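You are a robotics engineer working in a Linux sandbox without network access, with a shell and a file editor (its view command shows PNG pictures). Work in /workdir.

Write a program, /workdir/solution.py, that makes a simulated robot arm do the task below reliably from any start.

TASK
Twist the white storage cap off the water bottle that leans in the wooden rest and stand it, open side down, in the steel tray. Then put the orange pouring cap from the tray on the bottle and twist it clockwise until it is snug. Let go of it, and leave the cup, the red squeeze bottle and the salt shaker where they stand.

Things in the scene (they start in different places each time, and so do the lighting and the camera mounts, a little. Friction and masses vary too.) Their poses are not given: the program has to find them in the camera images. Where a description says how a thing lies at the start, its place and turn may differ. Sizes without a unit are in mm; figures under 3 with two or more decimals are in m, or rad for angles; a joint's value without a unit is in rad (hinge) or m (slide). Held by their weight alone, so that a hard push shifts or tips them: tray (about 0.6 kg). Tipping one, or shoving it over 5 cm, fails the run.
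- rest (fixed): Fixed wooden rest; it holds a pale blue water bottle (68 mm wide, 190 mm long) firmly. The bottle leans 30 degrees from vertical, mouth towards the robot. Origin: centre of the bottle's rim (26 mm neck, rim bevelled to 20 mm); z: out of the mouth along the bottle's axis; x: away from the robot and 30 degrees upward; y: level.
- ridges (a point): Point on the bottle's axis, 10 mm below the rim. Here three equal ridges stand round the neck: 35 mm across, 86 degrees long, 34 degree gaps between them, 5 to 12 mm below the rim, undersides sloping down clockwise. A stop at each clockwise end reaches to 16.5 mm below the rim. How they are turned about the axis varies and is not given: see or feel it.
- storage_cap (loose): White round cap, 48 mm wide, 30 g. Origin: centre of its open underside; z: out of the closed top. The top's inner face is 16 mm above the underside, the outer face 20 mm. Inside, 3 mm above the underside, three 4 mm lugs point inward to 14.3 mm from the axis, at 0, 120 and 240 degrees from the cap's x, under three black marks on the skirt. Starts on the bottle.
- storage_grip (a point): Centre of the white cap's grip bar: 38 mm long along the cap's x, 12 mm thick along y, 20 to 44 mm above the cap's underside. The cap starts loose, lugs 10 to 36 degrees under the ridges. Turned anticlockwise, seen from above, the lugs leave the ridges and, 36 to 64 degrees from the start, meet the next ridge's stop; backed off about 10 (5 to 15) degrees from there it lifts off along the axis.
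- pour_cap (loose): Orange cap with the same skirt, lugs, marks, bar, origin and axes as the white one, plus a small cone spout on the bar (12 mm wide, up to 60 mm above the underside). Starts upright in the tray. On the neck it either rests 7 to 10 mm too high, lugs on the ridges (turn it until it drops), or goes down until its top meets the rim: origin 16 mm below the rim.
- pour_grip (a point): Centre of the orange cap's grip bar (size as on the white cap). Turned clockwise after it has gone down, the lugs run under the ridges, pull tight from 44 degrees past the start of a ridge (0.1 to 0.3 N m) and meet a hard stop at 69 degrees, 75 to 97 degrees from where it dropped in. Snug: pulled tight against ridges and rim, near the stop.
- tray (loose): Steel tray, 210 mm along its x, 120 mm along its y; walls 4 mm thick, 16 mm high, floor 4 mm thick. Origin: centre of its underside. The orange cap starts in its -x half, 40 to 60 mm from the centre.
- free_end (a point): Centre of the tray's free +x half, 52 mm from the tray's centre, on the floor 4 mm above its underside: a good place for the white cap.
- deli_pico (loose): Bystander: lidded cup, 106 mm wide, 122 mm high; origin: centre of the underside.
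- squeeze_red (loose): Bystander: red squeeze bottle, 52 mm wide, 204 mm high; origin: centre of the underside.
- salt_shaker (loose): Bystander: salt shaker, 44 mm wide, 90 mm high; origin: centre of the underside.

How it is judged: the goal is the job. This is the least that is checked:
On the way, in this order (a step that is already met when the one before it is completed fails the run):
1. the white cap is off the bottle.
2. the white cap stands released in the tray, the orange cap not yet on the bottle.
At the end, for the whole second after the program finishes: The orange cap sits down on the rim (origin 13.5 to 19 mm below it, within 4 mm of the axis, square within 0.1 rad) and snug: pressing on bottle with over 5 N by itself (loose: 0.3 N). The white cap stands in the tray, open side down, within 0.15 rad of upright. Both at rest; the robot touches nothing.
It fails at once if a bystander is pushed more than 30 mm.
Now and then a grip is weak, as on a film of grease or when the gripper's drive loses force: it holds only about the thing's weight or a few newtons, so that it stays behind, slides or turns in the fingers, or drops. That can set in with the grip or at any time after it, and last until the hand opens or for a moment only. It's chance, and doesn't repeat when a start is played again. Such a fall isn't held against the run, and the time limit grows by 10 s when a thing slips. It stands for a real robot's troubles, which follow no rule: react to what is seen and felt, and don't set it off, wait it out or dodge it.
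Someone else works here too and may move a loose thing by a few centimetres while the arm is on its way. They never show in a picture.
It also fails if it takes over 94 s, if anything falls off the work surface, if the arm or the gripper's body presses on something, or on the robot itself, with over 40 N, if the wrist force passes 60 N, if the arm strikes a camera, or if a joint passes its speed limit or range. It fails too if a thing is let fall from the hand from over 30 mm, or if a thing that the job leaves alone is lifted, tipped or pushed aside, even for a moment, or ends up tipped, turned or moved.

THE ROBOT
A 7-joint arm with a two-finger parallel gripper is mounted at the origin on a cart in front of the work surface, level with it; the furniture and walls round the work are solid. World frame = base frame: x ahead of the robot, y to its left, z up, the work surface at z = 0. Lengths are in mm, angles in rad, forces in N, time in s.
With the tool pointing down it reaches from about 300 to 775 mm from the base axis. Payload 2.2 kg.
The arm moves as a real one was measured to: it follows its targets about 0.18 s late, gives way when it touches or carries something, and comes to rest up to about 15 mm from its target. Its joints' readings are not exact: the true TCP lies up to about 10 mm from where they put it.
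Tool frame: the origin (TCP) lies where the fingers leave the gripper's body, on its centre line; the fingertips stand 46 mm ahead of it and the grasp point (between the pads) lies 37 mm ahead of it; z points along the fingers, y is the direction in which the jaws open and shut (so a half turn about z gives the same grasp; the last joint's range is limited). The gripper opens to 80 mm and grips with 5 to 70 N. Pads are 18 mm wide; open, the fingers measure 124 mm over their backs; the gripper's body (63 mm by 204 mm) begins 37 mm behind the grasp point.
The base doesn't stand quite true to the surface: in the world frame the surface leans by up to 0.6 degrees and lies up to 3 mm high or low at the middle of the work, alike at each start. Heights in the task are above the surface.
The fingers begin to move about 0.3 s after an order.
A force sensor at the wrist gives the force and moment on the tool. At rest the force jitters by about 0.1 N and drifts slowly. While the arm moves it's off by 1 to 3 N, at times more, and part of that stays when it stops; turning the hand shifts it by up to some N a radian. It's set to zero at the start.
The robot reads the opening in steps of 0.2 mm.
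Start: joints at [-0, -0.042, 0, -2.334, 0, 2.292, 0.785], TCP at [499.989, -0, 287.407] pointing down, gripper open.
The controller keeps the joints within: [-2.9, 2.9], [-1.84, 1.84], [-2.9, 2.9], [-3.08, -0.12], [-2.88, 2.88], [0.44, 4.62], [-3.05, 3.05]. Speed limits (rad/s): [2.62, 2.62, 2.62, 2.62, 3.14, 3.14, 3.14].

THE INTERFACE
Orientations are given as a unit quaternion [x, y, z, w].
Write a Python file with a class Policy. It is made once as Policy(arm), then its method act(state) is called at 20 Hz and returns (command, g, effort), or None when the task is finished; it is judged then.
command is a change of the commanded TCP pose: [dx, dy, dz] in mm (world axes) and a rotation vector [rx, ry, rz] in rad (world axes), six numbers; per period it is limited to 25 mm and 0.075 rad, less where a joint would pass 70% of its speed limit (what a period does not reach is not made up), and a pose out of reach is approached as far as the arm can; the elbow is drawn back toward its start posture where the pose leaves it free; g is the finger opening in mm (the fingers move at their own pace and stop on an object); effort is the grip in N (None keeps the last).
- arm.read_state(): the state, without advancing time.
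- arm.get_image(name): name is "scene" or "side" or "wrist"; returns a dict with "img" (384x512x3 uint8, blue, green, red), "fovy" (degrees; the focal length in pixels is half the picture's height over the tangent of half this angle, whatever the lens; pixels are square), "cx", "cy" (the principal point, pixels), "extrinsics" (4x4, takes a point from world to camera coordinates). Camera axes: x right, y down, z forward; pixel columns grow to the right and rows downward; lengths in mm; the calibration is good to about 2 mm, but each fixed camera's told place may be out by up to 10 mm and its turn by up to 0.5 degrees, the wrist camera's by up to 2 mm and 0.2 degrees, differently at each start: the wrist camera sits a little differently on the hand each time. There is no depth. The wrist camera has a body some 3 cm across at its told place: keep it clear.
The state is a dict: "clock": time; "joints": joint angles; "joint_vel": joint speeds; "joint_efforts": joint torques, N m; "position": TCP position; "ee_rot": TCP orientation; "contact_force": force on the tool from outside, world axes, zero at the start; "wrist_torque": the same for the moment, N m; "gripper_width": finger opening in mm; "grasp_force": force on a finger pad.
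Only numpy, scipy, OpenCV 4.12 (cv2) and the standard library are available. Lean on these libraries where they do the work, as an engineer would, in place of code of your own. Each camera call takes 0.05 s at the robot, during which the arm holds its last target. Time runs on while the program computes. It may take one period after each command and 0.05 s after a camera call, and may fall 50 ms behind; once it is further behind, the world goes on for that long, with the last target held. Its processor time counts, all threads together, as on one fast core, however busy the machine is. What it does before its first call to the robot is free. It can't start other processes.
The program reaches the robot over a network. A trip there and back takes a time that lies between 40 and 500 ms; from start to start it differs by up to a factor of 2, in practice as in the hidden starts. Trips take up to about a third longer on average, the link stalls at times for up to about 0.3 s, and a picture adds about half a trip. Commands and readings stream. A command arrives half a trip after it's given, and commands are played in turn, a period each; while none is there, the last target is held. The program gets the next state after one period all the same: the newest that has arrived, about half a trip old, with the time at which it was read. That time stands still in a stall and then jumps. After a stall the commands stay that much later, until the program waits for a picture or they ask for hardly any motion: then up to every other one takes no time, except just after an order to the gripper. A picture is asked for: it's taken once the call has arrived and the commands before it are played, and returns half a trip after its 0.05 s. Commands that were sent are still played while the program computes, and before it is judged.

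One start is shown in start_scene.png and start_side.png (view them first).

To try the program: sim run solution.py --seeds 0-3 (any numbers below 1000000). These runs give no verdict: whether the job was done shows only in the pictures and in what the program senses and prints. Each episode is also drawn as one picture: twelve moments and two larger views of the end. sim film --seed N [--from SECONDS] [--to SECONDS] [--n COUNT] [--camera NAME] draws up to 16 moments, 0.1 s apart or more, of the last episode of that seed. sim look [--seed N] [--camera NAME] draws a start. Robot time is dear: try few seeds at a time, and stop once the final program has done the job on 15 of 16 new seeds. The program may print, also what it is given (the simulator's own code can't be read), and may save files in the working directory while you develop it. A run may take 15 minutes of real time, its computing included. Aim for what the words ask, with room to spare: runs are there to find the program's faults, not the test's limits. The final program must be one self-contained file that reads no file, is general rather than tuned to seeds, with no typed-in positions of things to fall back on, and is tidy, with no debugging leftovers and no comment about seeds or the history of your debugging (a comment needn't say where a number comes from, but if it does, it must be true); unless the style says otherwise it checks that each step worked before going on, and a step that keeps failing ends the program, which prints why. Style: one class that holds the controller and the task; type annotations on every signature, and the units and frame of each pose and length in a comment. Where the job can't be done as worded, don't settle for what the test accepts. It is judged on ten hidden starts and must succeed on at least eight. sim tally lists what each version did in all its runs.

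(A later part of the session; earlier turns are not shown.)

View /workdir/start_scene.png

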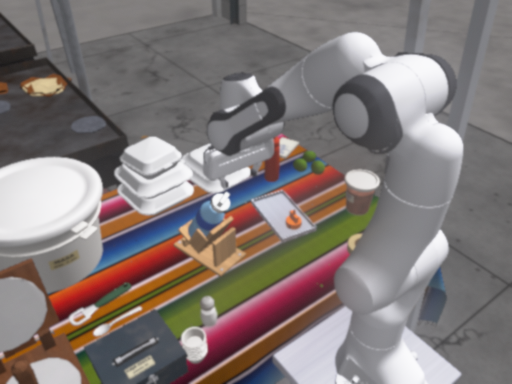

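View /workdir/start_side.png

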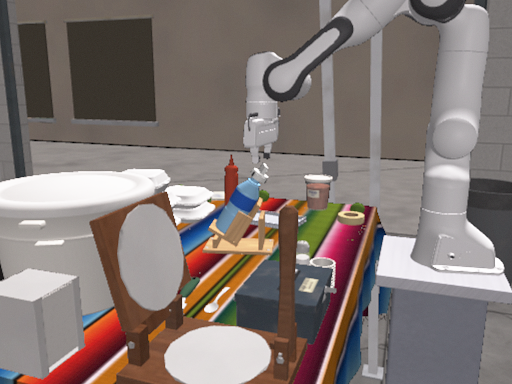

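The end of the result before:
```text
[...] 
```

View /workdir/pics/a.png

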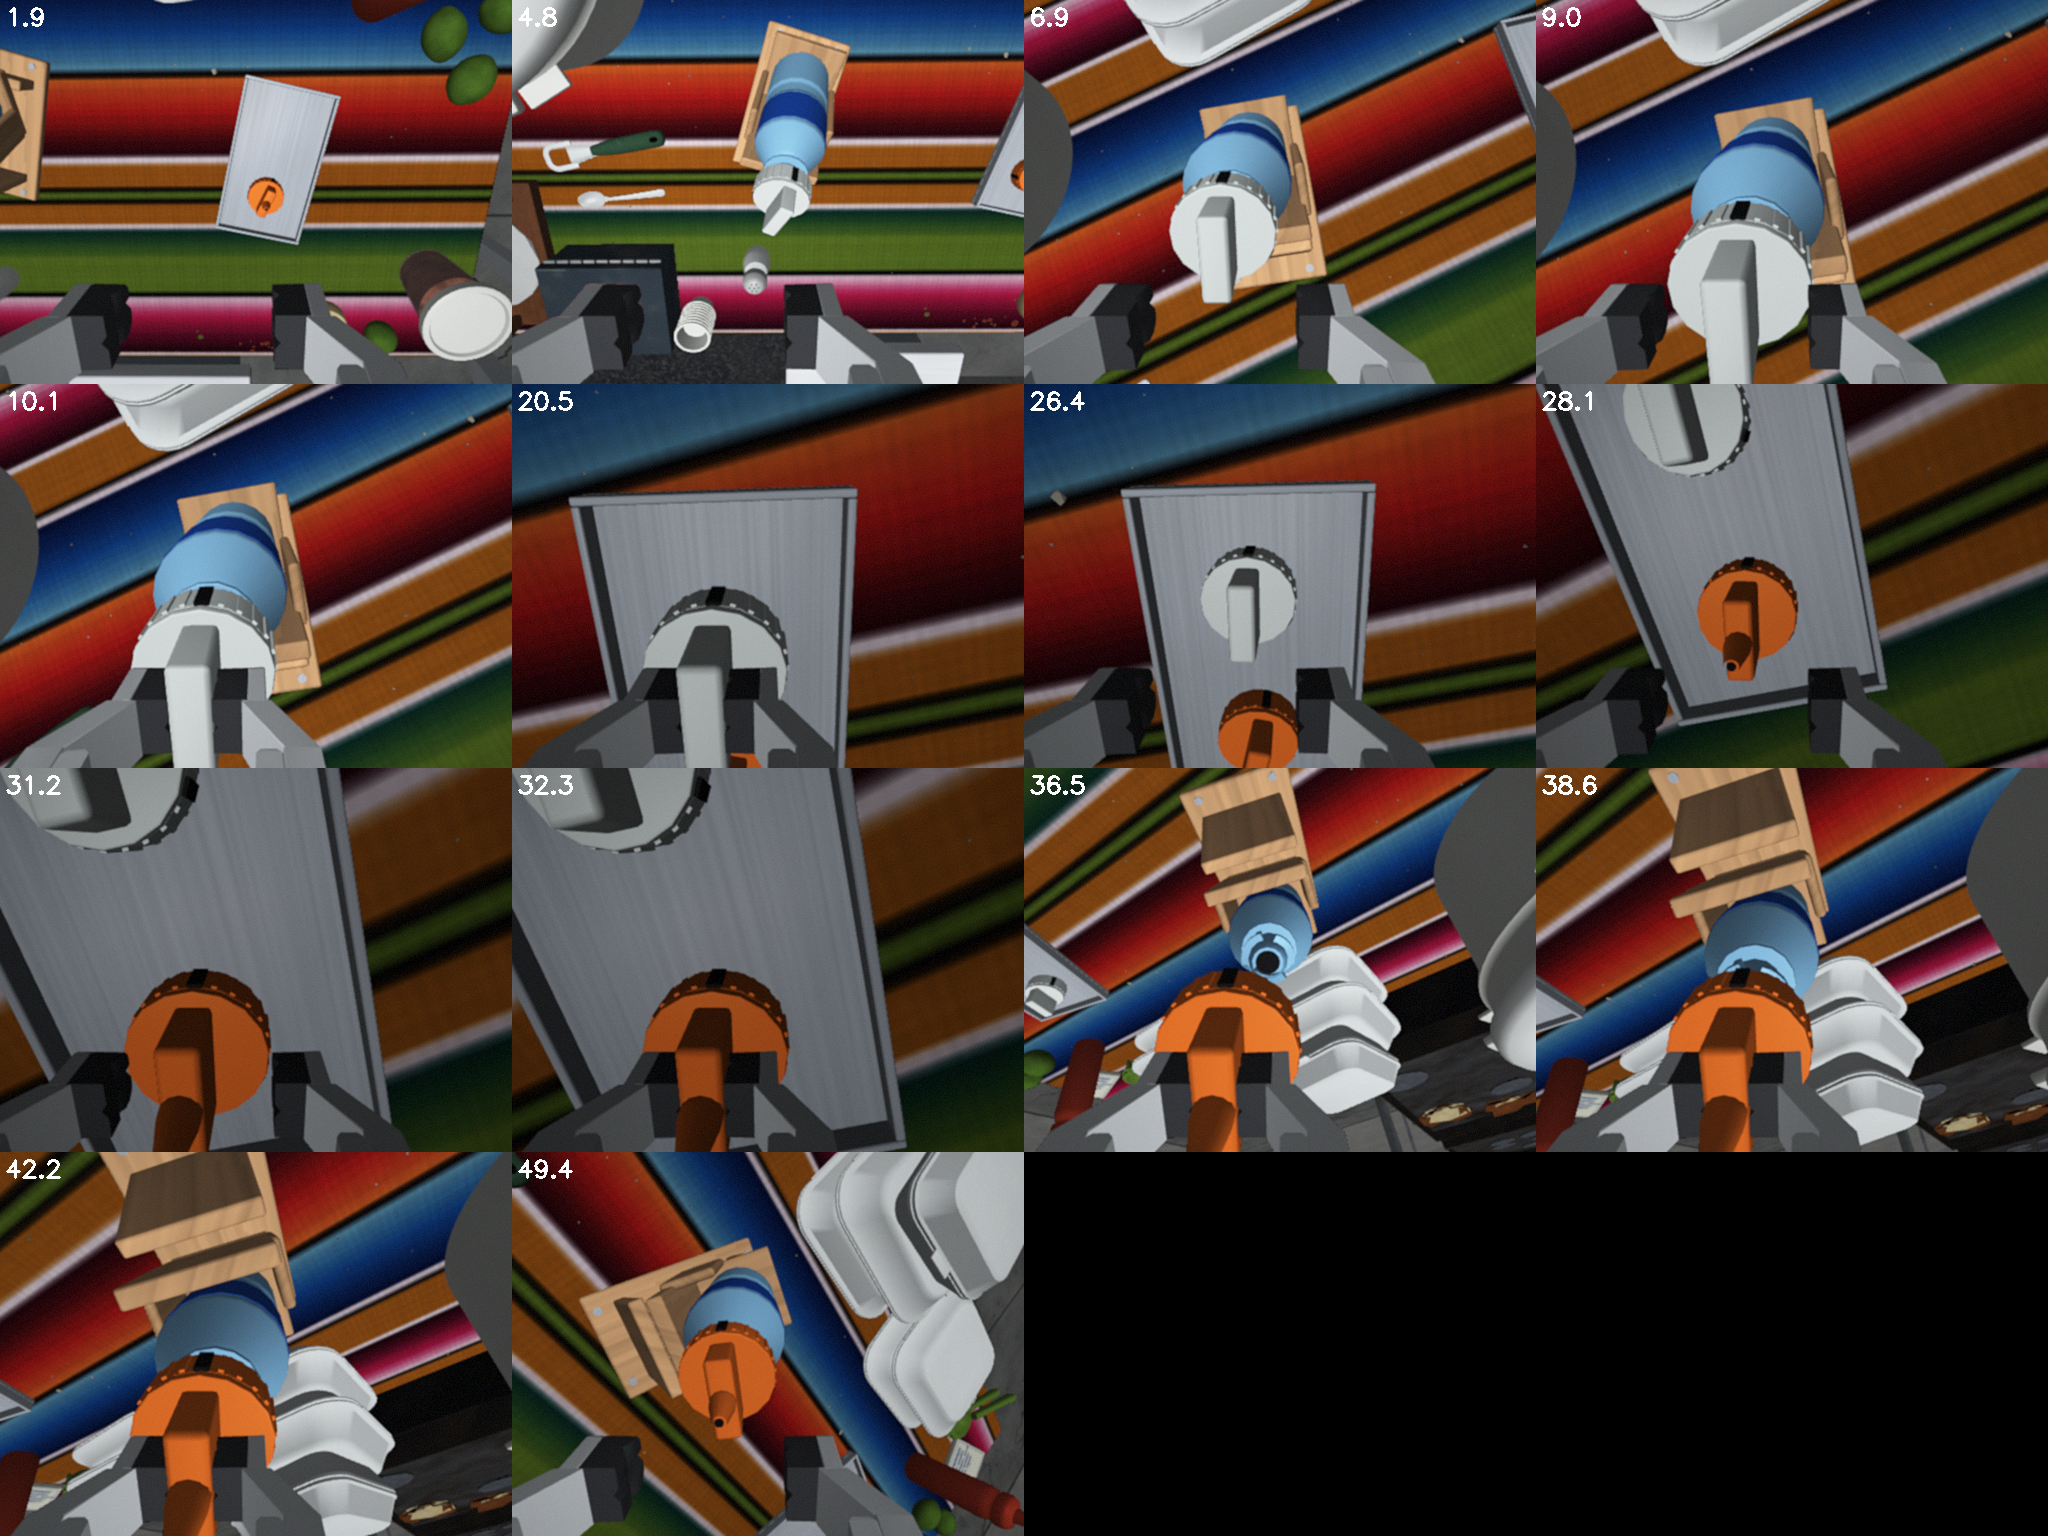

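```bash
cd /workdir; python3 lg.py -1 15.4 17.5 3; python3 lg.py -1 21.4 25 4; python3 lg.py -1 38.4 48.5 4
```

```text
15.41 g[ -0.0   0.0] h[  1.7  -1.6   0.6  -0.1  -0.2  -0.1] b[ 3.5 -1.7  2.8 -0.4] F[ -0.9   0.1  -0.2] M[ 0.58  0.62  0.00] w11.7 60 unscrew/move
15.55 g[  0.5   0.0] h[  1.7  -1.7   0.6  -0.1  -0.2  -0.2] b[ 2.1 -2.0  4.8 -0.0] F[ -1.1   0.3  -0.5] M[ 0.58  0.62 -0.00] w11.7 60 unscrew/move
15.71 g[  2.8   0.0] h[  1.8  -1.3   0.7  -0.1  -0.2  -0.1] b[ 1.1 -2.6  6.7  0.1] F[ -0.6   0.3  -0.3] M[ 0.58  0.63  0.01] w11.7 60 unscrew/move
15.85 g[  6.7   0.0] h[  1.9  -0.9   0.9  -0.1  -0.2  -0.1] b[ 1.0 -2.6  7.0  0.2] F[ -1.0   0.1  -0.4] M[ 0.47  0.66  0.00] w11.7 60 unscrew/move
16.01 g[ 11.2  -0.0] h[  2.0  -0.9   1.0  -0.1  -0.2  -0.1] b[ 1.0 -2.6  7.0  0.2] F[ -1.4  -0.1  -0.5] M[ 0.43  0.75  0.01] w11.7 60 unscrew/move
16.16 g[ 15.7   0.0] h[  2.7  -1.2   2.7  -0.1  -0.3  -0.3] b[ 1.0 -2.6  7.0  0.2] F[ -1.4  -0.3  -0.9] M[ 0.40  0.74  0.01] w11.7 60 unscrew/move
16.31 g[ 20.0   0.0] h[  3.5  -1.6   6.6  -0.2  -0.3  -0.4] b[ 0.9 -2.6  7.0  0.2] F[ -1.5  -0.7  -0.8] M[ 0.41  0.73  0.00] w11.7 60 unscrew/move
16.40 g[ 22.9   0.0] h[  4.1  -1.6   9.7  -0.1  -0.4  -0.4] b[ 0.9 -2.6  7.0  0.2] F[ -1.6   0.1   0.1] M[ 0.57  0.63  0.01] w11.7 60 unscrew/move
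16.60 g[ 23.9   0.0] h[  4.9  -1.0  16.5  -0.1  -0.6  -0.4] b[ 0.8 -2.5  7.0  0.2] F[ -1.1   0.3  -0.2] M[ 0.58  0.62  0.00] w11.7 60 unscrew/move
16.76 g[ 24.2   0.0] h[  4.7  -1.3  20.0  -0.1  -0.6  -0.4] b[ 0.8 -2.5  7.0  0.2] F[ -0.8   0.8  -0.1] M[ 0.58  0.63  0.00] w11.7 60 unscrew/move
16.89 g[ 31.4   0.0] h[  4.3  -1.4  21.5  -0.1  -0.6  -0.4] b[ 0.8 -2.5  6.9  0.2] F[ -0.6   0.2  -0.6] M[ 0.58  0.63  0.01] w11.7 60 unscrew/move
17.06 g[ 47.6   0.0] h[  4.1  -1.0  22.2  -0.1  -0.6  -0.4] b[ 0.8 -2.5  6.9  0.2] F[ -0.8   0.2  -0.5] M[ 0.58  0.63  0.01] w11.7 60 unscrew/move
17.21 g[ 54.8   0.0] h[  4.4  -0.6  24.9   0.0  -0.5  -0.4] b[ 0.8 -2.5  6.9  0.2] F[ -1.1   0.4  -1.6] M[ 0.58  0.64  0.01] w11.7 60 unscrew/move
17.35 g[ 54.7  -0.1] h[  5.9  -0.9  35.3   0.1  -0.3  -0.5] b[ 0.7 -2.5  6.9  0.2] F[ -1.3   0.6  -1.3] M[ 0.57  0.62  0.01] w11.7 60 stand_in_tray/move
21.41 g[  0.0   0.0] h[ -4.9  -0.7  16.5   0.7  -0.4  -0.3] b[ 5.5 -1.6  3.9 -0.8] F[  0.0   1.2   0.3] M[-0.02 -0.04 -0.01] w11.7 60 stand_in_tray/wait
21.61 g[ -0.0   0.0] h[ -3.7   1.8   3.8   0.4   0.4  -0.1] b[ 5.4 -2.0  3.9 -0.6] F[  0.4   0.7  -0.8] M[-0.00 -0.05 -0.01] w11.7 60 stand_in_tray/move
21.82 g[ -0.6   0.0] h[ -2.4   0.9   1.7  -0.0   0.5   0.1] b[ 5.6 -1.4  3.8  0.3] F[  0.8   0.4  -0.2] M[-0.01 -0.06  0.00] w11.7 60 stand_in_tray/move
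22.00 g[ -2.9   0.0] h[ -1.5   1.0   2.0   0.3   0.3   0.1] b[ 5.5 -1.6  3.8 -0.7] F[  0.1   0.3   0.2] M[-0.01 -0.06 -0.00] w11.7 60 stand_in_tray/move
22.15 g[ -6.0   0.0] h[ -1.5   1.2   1.6   0.9   0.3  -0.1] b[ 5.4 -1.9  3.9 -0.7] F[  0.2   0.2  -0.5] M[-0.02 -0.06 -0.01] w11.7 60 stand_in_tray/move
22.42 g[ -9.2   0.0] h[ -1.7   0.0   0.4   0.4   0.4   0.0] b[ 5.4 -1.8  3.9 -0.7] F[  0.2   0.2  -0.3] M[-0.01 -0.06 -0.00] w11.7 60 stand_in_tray/move
22.62 g[-12.5   0.0] h[ -2.0  -0.2  -1.4   0.2   0.4   0.0] b[ 5.6 -1.0  3.8 -1.0] F[ -0.0  -0.2   0.1] M[-0.01 -0.06 -0.01] w11.7 60 stand_in_tray/move
22.82 g[-15.7   0.0] h[ -2.2   0.0  -4.1   0.0   0.4   0.1] b[ 5.6 -1.0  3.7 -0.1] F[  0.7   0.6  -0.4] M[-0.01 -0.07 -0.01] w11.7 60 stand_in_tray/move
23.02 g[-18.9   0.0] h[ -2.3   1.4  -7.7   0.3   0.4  -0.0] b[ 5.5 -1.5  3.8  0.1] F[ -0.2   0.3   0.0] M[-0.02 -0.06 -0.01] w11.7 60 stand_in_tray/move
23.22 g[-10.8  -0.2] h[ -2.1   1.8 -10.8   0.8   0.3  -0.2] b[ 3.4 -1.4  5.4 -0.4] F[ -1.1   0.1   4.4] M[-0.10  0.19 -0.01] w11.7 60 stand_in_tray/rest/wait
23.41 g[-10.8  -0.2] h[ -1.4   1.2 -10.7   1.0   0.2  -0.2] b[ 1.6 -0.9  6.9 -0.2] F[ -0.3   0.4   2.8] M[ 0.05  0.06 -0.01] w11.7 60 stand_in_tray/rest/wait
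23.61 g[-10.8  -0.2] h[ -1.1   1.2 -10.7   0.7   0.1   0.1] b[ 1.4 -0.9  7.0 -0.2] F[  0.4  -0.1   0.6] M[-0.10 -0.06 -0.00] w11.7 60 stand_in_tray/rest
23.81 g[-10.7   0.1] h[ -1.0   1.7 -10.6   1.0   0.1   0.1] b[ 1.4 -0.9  7.0 -0.2] F[  0.4  -0.1   0.6] M[-0.08 -0.05 -0.01] w11.7 60 tray/let_go/fingers/wait
24.01 g[-10.7   0.1] h[ -1.0   1.7 -10.6   1.1   0.1   0.0] b[ 1.4 -0.9  7.0 -0.2] F[  0.1  -0.3   0.5] M[-0.09 -0.05 -0.01] w11.7 60 tray/let_go/fingers/wait
24.06 g[-10.7   0.1] h[ -1.0   1.8 -10.6   1.2   0.1   0.0] b[ 1.4 -0.9  7.0 -0.2] F[  0.3  -0.1   0.2] M[-0.08 -0.05 -0.01] w11.7 60 d_in_tray/let_go/fingers
24.42 g[-10.7   0.1] h[ -0.9   2.3 -10.6   1.3   0.0   0.1] b[ 1.4 -0.9  7.0 -0.2] F[  0.4  -0.0   0.1] M[-0.04 -0.05 -0.01] w29.8  0 d_in_tray/let_go/fingers
24.59 g[-10.7   0.1] h[ -0.9   2.4 -10.6   1.3   0.0   0.1] b[ 1.4 -0.9  7.0 -0.2] F[  0.5   0.0   0.5] M[-0.04 -0.04  0.00] w44.0  0 d_in_tray/let_go/fingers
24.82 g[ -9.8   0.1] h[ -1.0   2.3 -10.7   1.4   0.1   0.2] b[ 0.0 -1.0  8.4 -0.6] F[  0.2  -0.1   0.0] M[-0.04 -0.04 -0.00] w44.9  0 tand_in_tray/let_go/move
38.44 g[ -0.0   0.0] h[ -0.0   0.1   0.0   0.3  -0.4  -0.0] b[-3.3 -2.0  5.2 -0.7] F[ -0.7   3.5  -0.2] M[ 0.36 -0.74  0.04] w11.7 60 seat/settle/rest
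38.64 g[ -0.0   0.0] h[  0.5  -0.4   0.4   0.3  -0.3  -0.0] b[-3.9 -1.8  4.1 -0.7] F[ -0.2   3.5  -0.3] M[ 0.36 -0.75  0.04] w11.7 60 seat/move
39.02 g[ -1.9   0.1] h[ -0.1  -0.0   0.2   0.3  -0.3  -0.1] b[-4.4 -4.4  0.9 -0.7] F[ -0.4   3.4  -0.3] M[ 0.36 -0.74  0.03] w11.7 60 seat/move
39.23 g[ -4.5   0.2] h[ -0.8   0.3   0.1   0.2   0.0  -0.0] b[-5.5 -5.4  0.1  0.1] F[  0.4   3.4  -0.1] M[ 0.37 -0.76  0.03] w11.7 60 seat/move
39.42 g[ -4.7   0.2] h[ -1.7   0.9  -0.5   0.1   0.1   0.0] b[-5.7 -5.5  0.1  0.9] F[ -0.2   3.7   0.1] M[ 0.37 -0.75  0.03] w11.7 60 seat/move
39.62 g[ -5.8   0.2] h[ -1.2   1.5  -2.7   0.1  -0.1   0.1] b[-5.2 -5.8  0.2  0.0] F[ -0.5   2.9  -0.5] M[ 0.37 -0.76  0.03] w11.7 60 seat/move
39.83 g[ -8.8   0.2] h[ -0.4   1.3  -3.5   0.1  -0.2   0.2] b[-5.2 -5.7  0.1 -0.6] F[ -0.2   3.7  -0.2] M[ 0.37 -0.76  0.03] w11.7 60 seat/move
40.02 g[-12.4   0.2] h[ -0.8   1.3  -4.1   0.1  -0.1   0.3] b[-5.3 -5.6  0.1 -0.6] F[  0.1   3.3  -0.2] M[ 0.37 -0.76  0.04] w11.7 60 seat/move
40.20 g[-16.1   0.2] h[ -1.3   1.9  -6.5   0.1  -0.1   0.2] b[-5.3 -5.6  0.1 -0.6] F[ -0.5   3.3   0.0] M[ 0.37 -0.76  0.03] w11.7 60 seat/move
40.42 g[-19.7   0.2] h[ -1.2   2.1 -10.9   0.1  -0.1   0.2] b[-5.3 -5.6  0.1 -0.6] F[ -0.1   3.5  -0.1] M[ 0.37 -0.76  0.03] w11.7 60 seat/move
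40.62 g[-23.3   0.2] h[ -1.1   2.0 -14.6   0.1  -0.1   0.2] b[-5.3 -5.6  0.1 -0.6] F[ -0.1   3.4  -0.4] M[ 0.37 -0.76  0.04] w11.7 60 seat/move
40.83 g[-27.0   0.2] h[ -1.0   2.0 -18.2   0.1  -0.1   0.2] b[-5.3 -5.5  0.1 -0.6] F[  0.0   3.5  -0.1] M[ 0.37 -0.75  0.04] w11.7 60 seat/move
41.00 g[-30.6   0.2] h[ -0.8   2.0 -21.3   0.1  -0.1   0.2] b[-5.3 -5.5  0.1 -0.6] F[  0.7   4.0   1.0] M[ 0.44 -0.98  0.04] w11.7 60 seat/move
41.23 g[-33.9   0.2] h[ -0.0   1.9 -25.1   0.1  -0.1   0.2] b[-5.2 -5.5  0.0 -0.6] F[  0.1   3.6   0.1] M[ 0.38 -0.86  0.03] w11.7 60 seat/move
41.42 g[-35.5   0.2] h[  0.1   2.0 -28.8   0.1  -0.2   0.2] b[-5.2 -5.5  0.1 -0.6] F[  0.0   3.6  -0.6] M[ 0.38 -0.85  0.04] w11.7 60 seat/move
41.62 g[-35.9   0.2] h[  0.2   1.7 -30.9   0.0  -0.1   0.2] b[-5.1 -5.5  0.1 -0.6] F[  0.4   4.3   1.9] M[ 0.56 -0.92  0.05] w11.7 60 seat/move
41.83 g[-36.7   0.2] h[  0.2   1.7 -30.9   0.0  -0.1   0.2] b[-5.2 -5.5  0.0 -0.6] F[  0.5   4.7   3.3] M[ 0.67 -0.96  0.05] w11.7 60 seat/rest/wait
42.02 g[-36.7   0.2] h[  0.3   1.7 -30.9   0.0  -0.0   0.2] b[-5.2 -5.5  0.0 -0.6] F[  0.8   5.1   3.9] M[ 0.75 -1.05  0.05] w11.7 60 seat/rest
42.21 g[-33.9  -1.8] h[  0.3   1.6 -30.9   0.0   0.0   0.2] b[-4.5 -4.1  2.2 -0.8] F[  0.9   4.8   4.1] M[ 0.77 -1.06  0.06] w11.7 60 twist
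42.65 g[-33.9  -9.8] h[  0.3   1.6 -30.9   0.0   0.0   0.1] b[-3.9 -2.8  4.2 -0.8] F[  0.5   5.8   4.5] M[ 0.84 -1.08  0.09] w11.7 60 twist
42.86 g[-33.9 -17.8] h[  0.6   1.3 -30.8  -0.0   0.0  -5.5] b[-4.1 -2.7  4.3 -0.6] F[  0.2   3.4   0.4] M[ 0.43 -0.81  0.05] w11.7 60 twist
43.05 g[-33.9 -25.8] h[  0.6   1.4 -30.8   0.0   0.1 -12.6] b[-4.3 -2.6  4.2 -0.6] F[ -0.0   3.0   1.6] M[ 0.49 -0.76  0.05] w11.7 60 twist
43.25 g[-33.9 -33.8] h[  0.7   1.3 -30.8   0.0   0.1 -20.4] b[-4.4 -2.6  4.1 -0.6] F[  0.1   3.9   1.1] M[ 0.43 -0.78  0.04] w11.7 60 twist
43.45 g[-33.9 -41.8] h[  0.8   1.2 -30.7   0.0   0.1 -28.3] b[-4.5 -2.7  4.1 -0.6] F[  0.6   3.1   0.3] M[ 0.40 -0.79  0.05] w11.7 60 twist
43.66 g[-33.9 -49.8] h[  0.9   1.2 -30.7   0.0   0.1 -36.6] b[-4.6 -2.8  4.0 -0.6] F[  0.1   3.2   0.9] M[ 0.41 -0.81  0.04] w11.7 60 twist
43.85 g[-33.9 -57.8] h[  1.1   1.2 -30.7   0.1   0.2 -44.2] b[-4.7 -2.9  3.9 -0.6] F[  0.7   3.4   1.6] M[ 0.45 -0.80  0.04] w11.7 60 twist
44.06 g[-33.9 -63.8] h[  1.3   1.2 -30.7   0.2   0.2 -52.2] b[-4.7 -2.9  3.9 -0.6] F[  0.6   3.4   0.9] M[ 0.39 -0.81  0.02] w11.7 60 twist
44.23 g[-33.9 -67.6] h[  1.5   1.2 -30.7   0.2   0.2 -56.4] b[-4.7 -2.9  3.9 -0.6] F[  0.9   2.2   0.4] M[ 0.42 -0.98  0.06] w11.7 60 twist
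44.45 g[-33.9 -70.0] h[  1.9   1.2 -30.8   0.3   0.2 -62.4] b[-4.5 -2.8  4.0 -0.6] F[  2.6   0.7  -1.2] M[ 0.23 -1.03  0.13] w11.7 60 twist
44.65 g[-33.9 -72.4] h[  2.0   1.1 -30.8   0.3   0.2 -66.2] b[-4.4 -2.7  4.1 -0.6] F[  0.9   2.0  -1.5] M[ 0.19 -1.10  0.17] w11.7 60 twist
44.85 g[-33.9 -74.8] h[  2.0   1.1 -30.8   0.3   0.2 -68.7] b[-4.4 -2.7  4.1 -0.6] F[  1.8   0.9  -1.3] M[ 0.13 -1.06  0.17] w11.7 60 twist
45.06 g[-33.9 -77.2] h[  2.0   1.1 -30.8   0.3   0.2 -71.2] b[-4.4 -2.7  4.1 -0.7] F[  0.9   1.3  -1.7] M[ 0.01 -1.06  0.17] w11.7 60 twist
45.26 g[-33.9 -79.6] h[  2.0   1.2 -30.9   0.3   0.2 -73.6] b[-4.4 -2.7  4.1 -0.7] F[  1.2   0.4  -1.9] M[-0.06 -1.08  0.17] w11.7 60 twist
45.46 g[-33.9 -82.0] h[  2.0   1.1 -30.9   0.3   0.2 -76.0] b[-4.4 -2.7  4.1 -0.7] F[  1.8   1.3  -1.0] M[ 0.08 -1.18  0.07] w11.7 60 twist
45.56 g[-33.9 -83.8] h[  2.1   1.1 -30.9   0.3   0.2 -77.2] b[-4.5 -2.7  4.0 -0.7] F[  1.6   2.1  -0.8] M[ 0.18 -1.20  0.16] w11.7 60 twist
45.86 g[-33.9 -86.2] h[  2.1   1.1 -30.8   0.3   0.2 -80.8] b[-4.4 -2.7  4.1 -0.7] F[  1.9   1.8  -0.8] M[ 0.29 -1.27  0.11] w11.7 60 twist
46.05 g[-33.9 -88.6] h[  2.1   1.1 -30.8   0.3   0.2 -83.1] b[-4.4 -2.7  4.1 -0.7] F[  1.8   1.9  -1.2] M[ 0.27 -1.25  0.13] w11.7 60 twist
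46.26 g[-33.9 -91.0] h[  2.1   1.0 -30.8   0.4   0.1 -85.5] b[-4.4 -2.7  4.1 -0.7] F[  2.2   2.6   0.1] M[ 0.47 -1.48  0.22] w11.7 60 twist
46.44 g[-33.9 -93.4] h[  2.4   1.1 -30.9   0.4   0.1 -87.3] b[-4.4 -2.7  4.1 -0.7] F[  2.4   2.7   1.7] M[ 0.65 -1.41  0.43] w11.7 60 twist
46.65 g[-33.9 -95.8] h[  2.8   1.2 -30.9   0.6   0.1 -89.3] b[-4.3 -2.8  4.1 -0.8] F[  2.1   4.9   6.5] M[ 1.13 -1.46  0.66] w11.7 60 twist
46.83 g[-33.9 -95.8] h[  2.8   1.3 -30.9   0.7   0.1 -90.8] b[-4.1 -2.5  4.2 -0.1] F[  2.5   5.5   6.4] M[ 1.12 -1.46  1.01] w11.7 61 wait
47.05 g[-30.9 -91.9] h[  2.8   1.3 -30.9   0.7   0.0 -91.9] b[-4.1 -2.5  4.3 -0.1] F[  1.8   4.3   5.1] M[ 0.87 -1.28  1.18] w11.7 62 let_go/fingers/wait
47.24 g[-30.9 -91.9] h[  2.8   1.3 -30.9   0.7  -0.0 -92.0] b[-4.1 -2.5  4.3 -0.1] F[  0.6   4.1   3.6] M[ 0.86 -1.01  1.18] w11.7 62 let_go/fingers/wait
47.44 g[-30.9 -91.9] h[  3.0   1.2 -30.9   0.6   0.2 -91.1] b[-4.1 -2.5  4.3 -0.1] F[  1.5   5.7   4.4] M[ 1.24 -1.37  0.97] w11.7 61 let_go/fingers/wait
47.65 g[-30.9 -91.9] h[  2.6   1.4 -31.0   0.7   0.3 -91.2] b[-4.1 -2.5  4.3 -0.1] F[  1.1   1.3   0.1] M[ 0.25 -0.81  0.01] w28.2  0 let_go/fingers
47.85 g[-30.9 -91.9] h[  2.6   1.4 -31.0   0.7   0.3 -91.2] b[-4.1 -2.5  4.3 -0.1] F[  1.0   1.3   0.0] M[ 0.25 -0.82  0.01] w44.2  0 let_go/fingers
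48.05 g[-30.1 -91.9] h[  2.6   1.4 -31.0   0.7   0.3 -91.2] b[-3.3 -1.1  6.4 -0.9] F[  1.0   1.3   0.1] M[ 0.26 -0.82  0.01] w44.9  0 let_go/move
48.26 g[-14.4 -91.9] h[  2.6   1.4 -31.0   0.7   0.3 -91.3] b[-3.0  0.4  8.4  0.4] F[  0.9   1.3  -0.1] M[ 0.26 -0.83  0.01] w45.1  0 let_go/move
48.46 g[ 13.7 -91.9] h[  1.3  -0.2 -27.5   0.4   0.4 -91.5] b[-2.9  0.5  8.5  0.5] F[  1.5   1.1  -1.5] M[ 0.27 -0.84  0.02] w45.1  0 let_go/move
```

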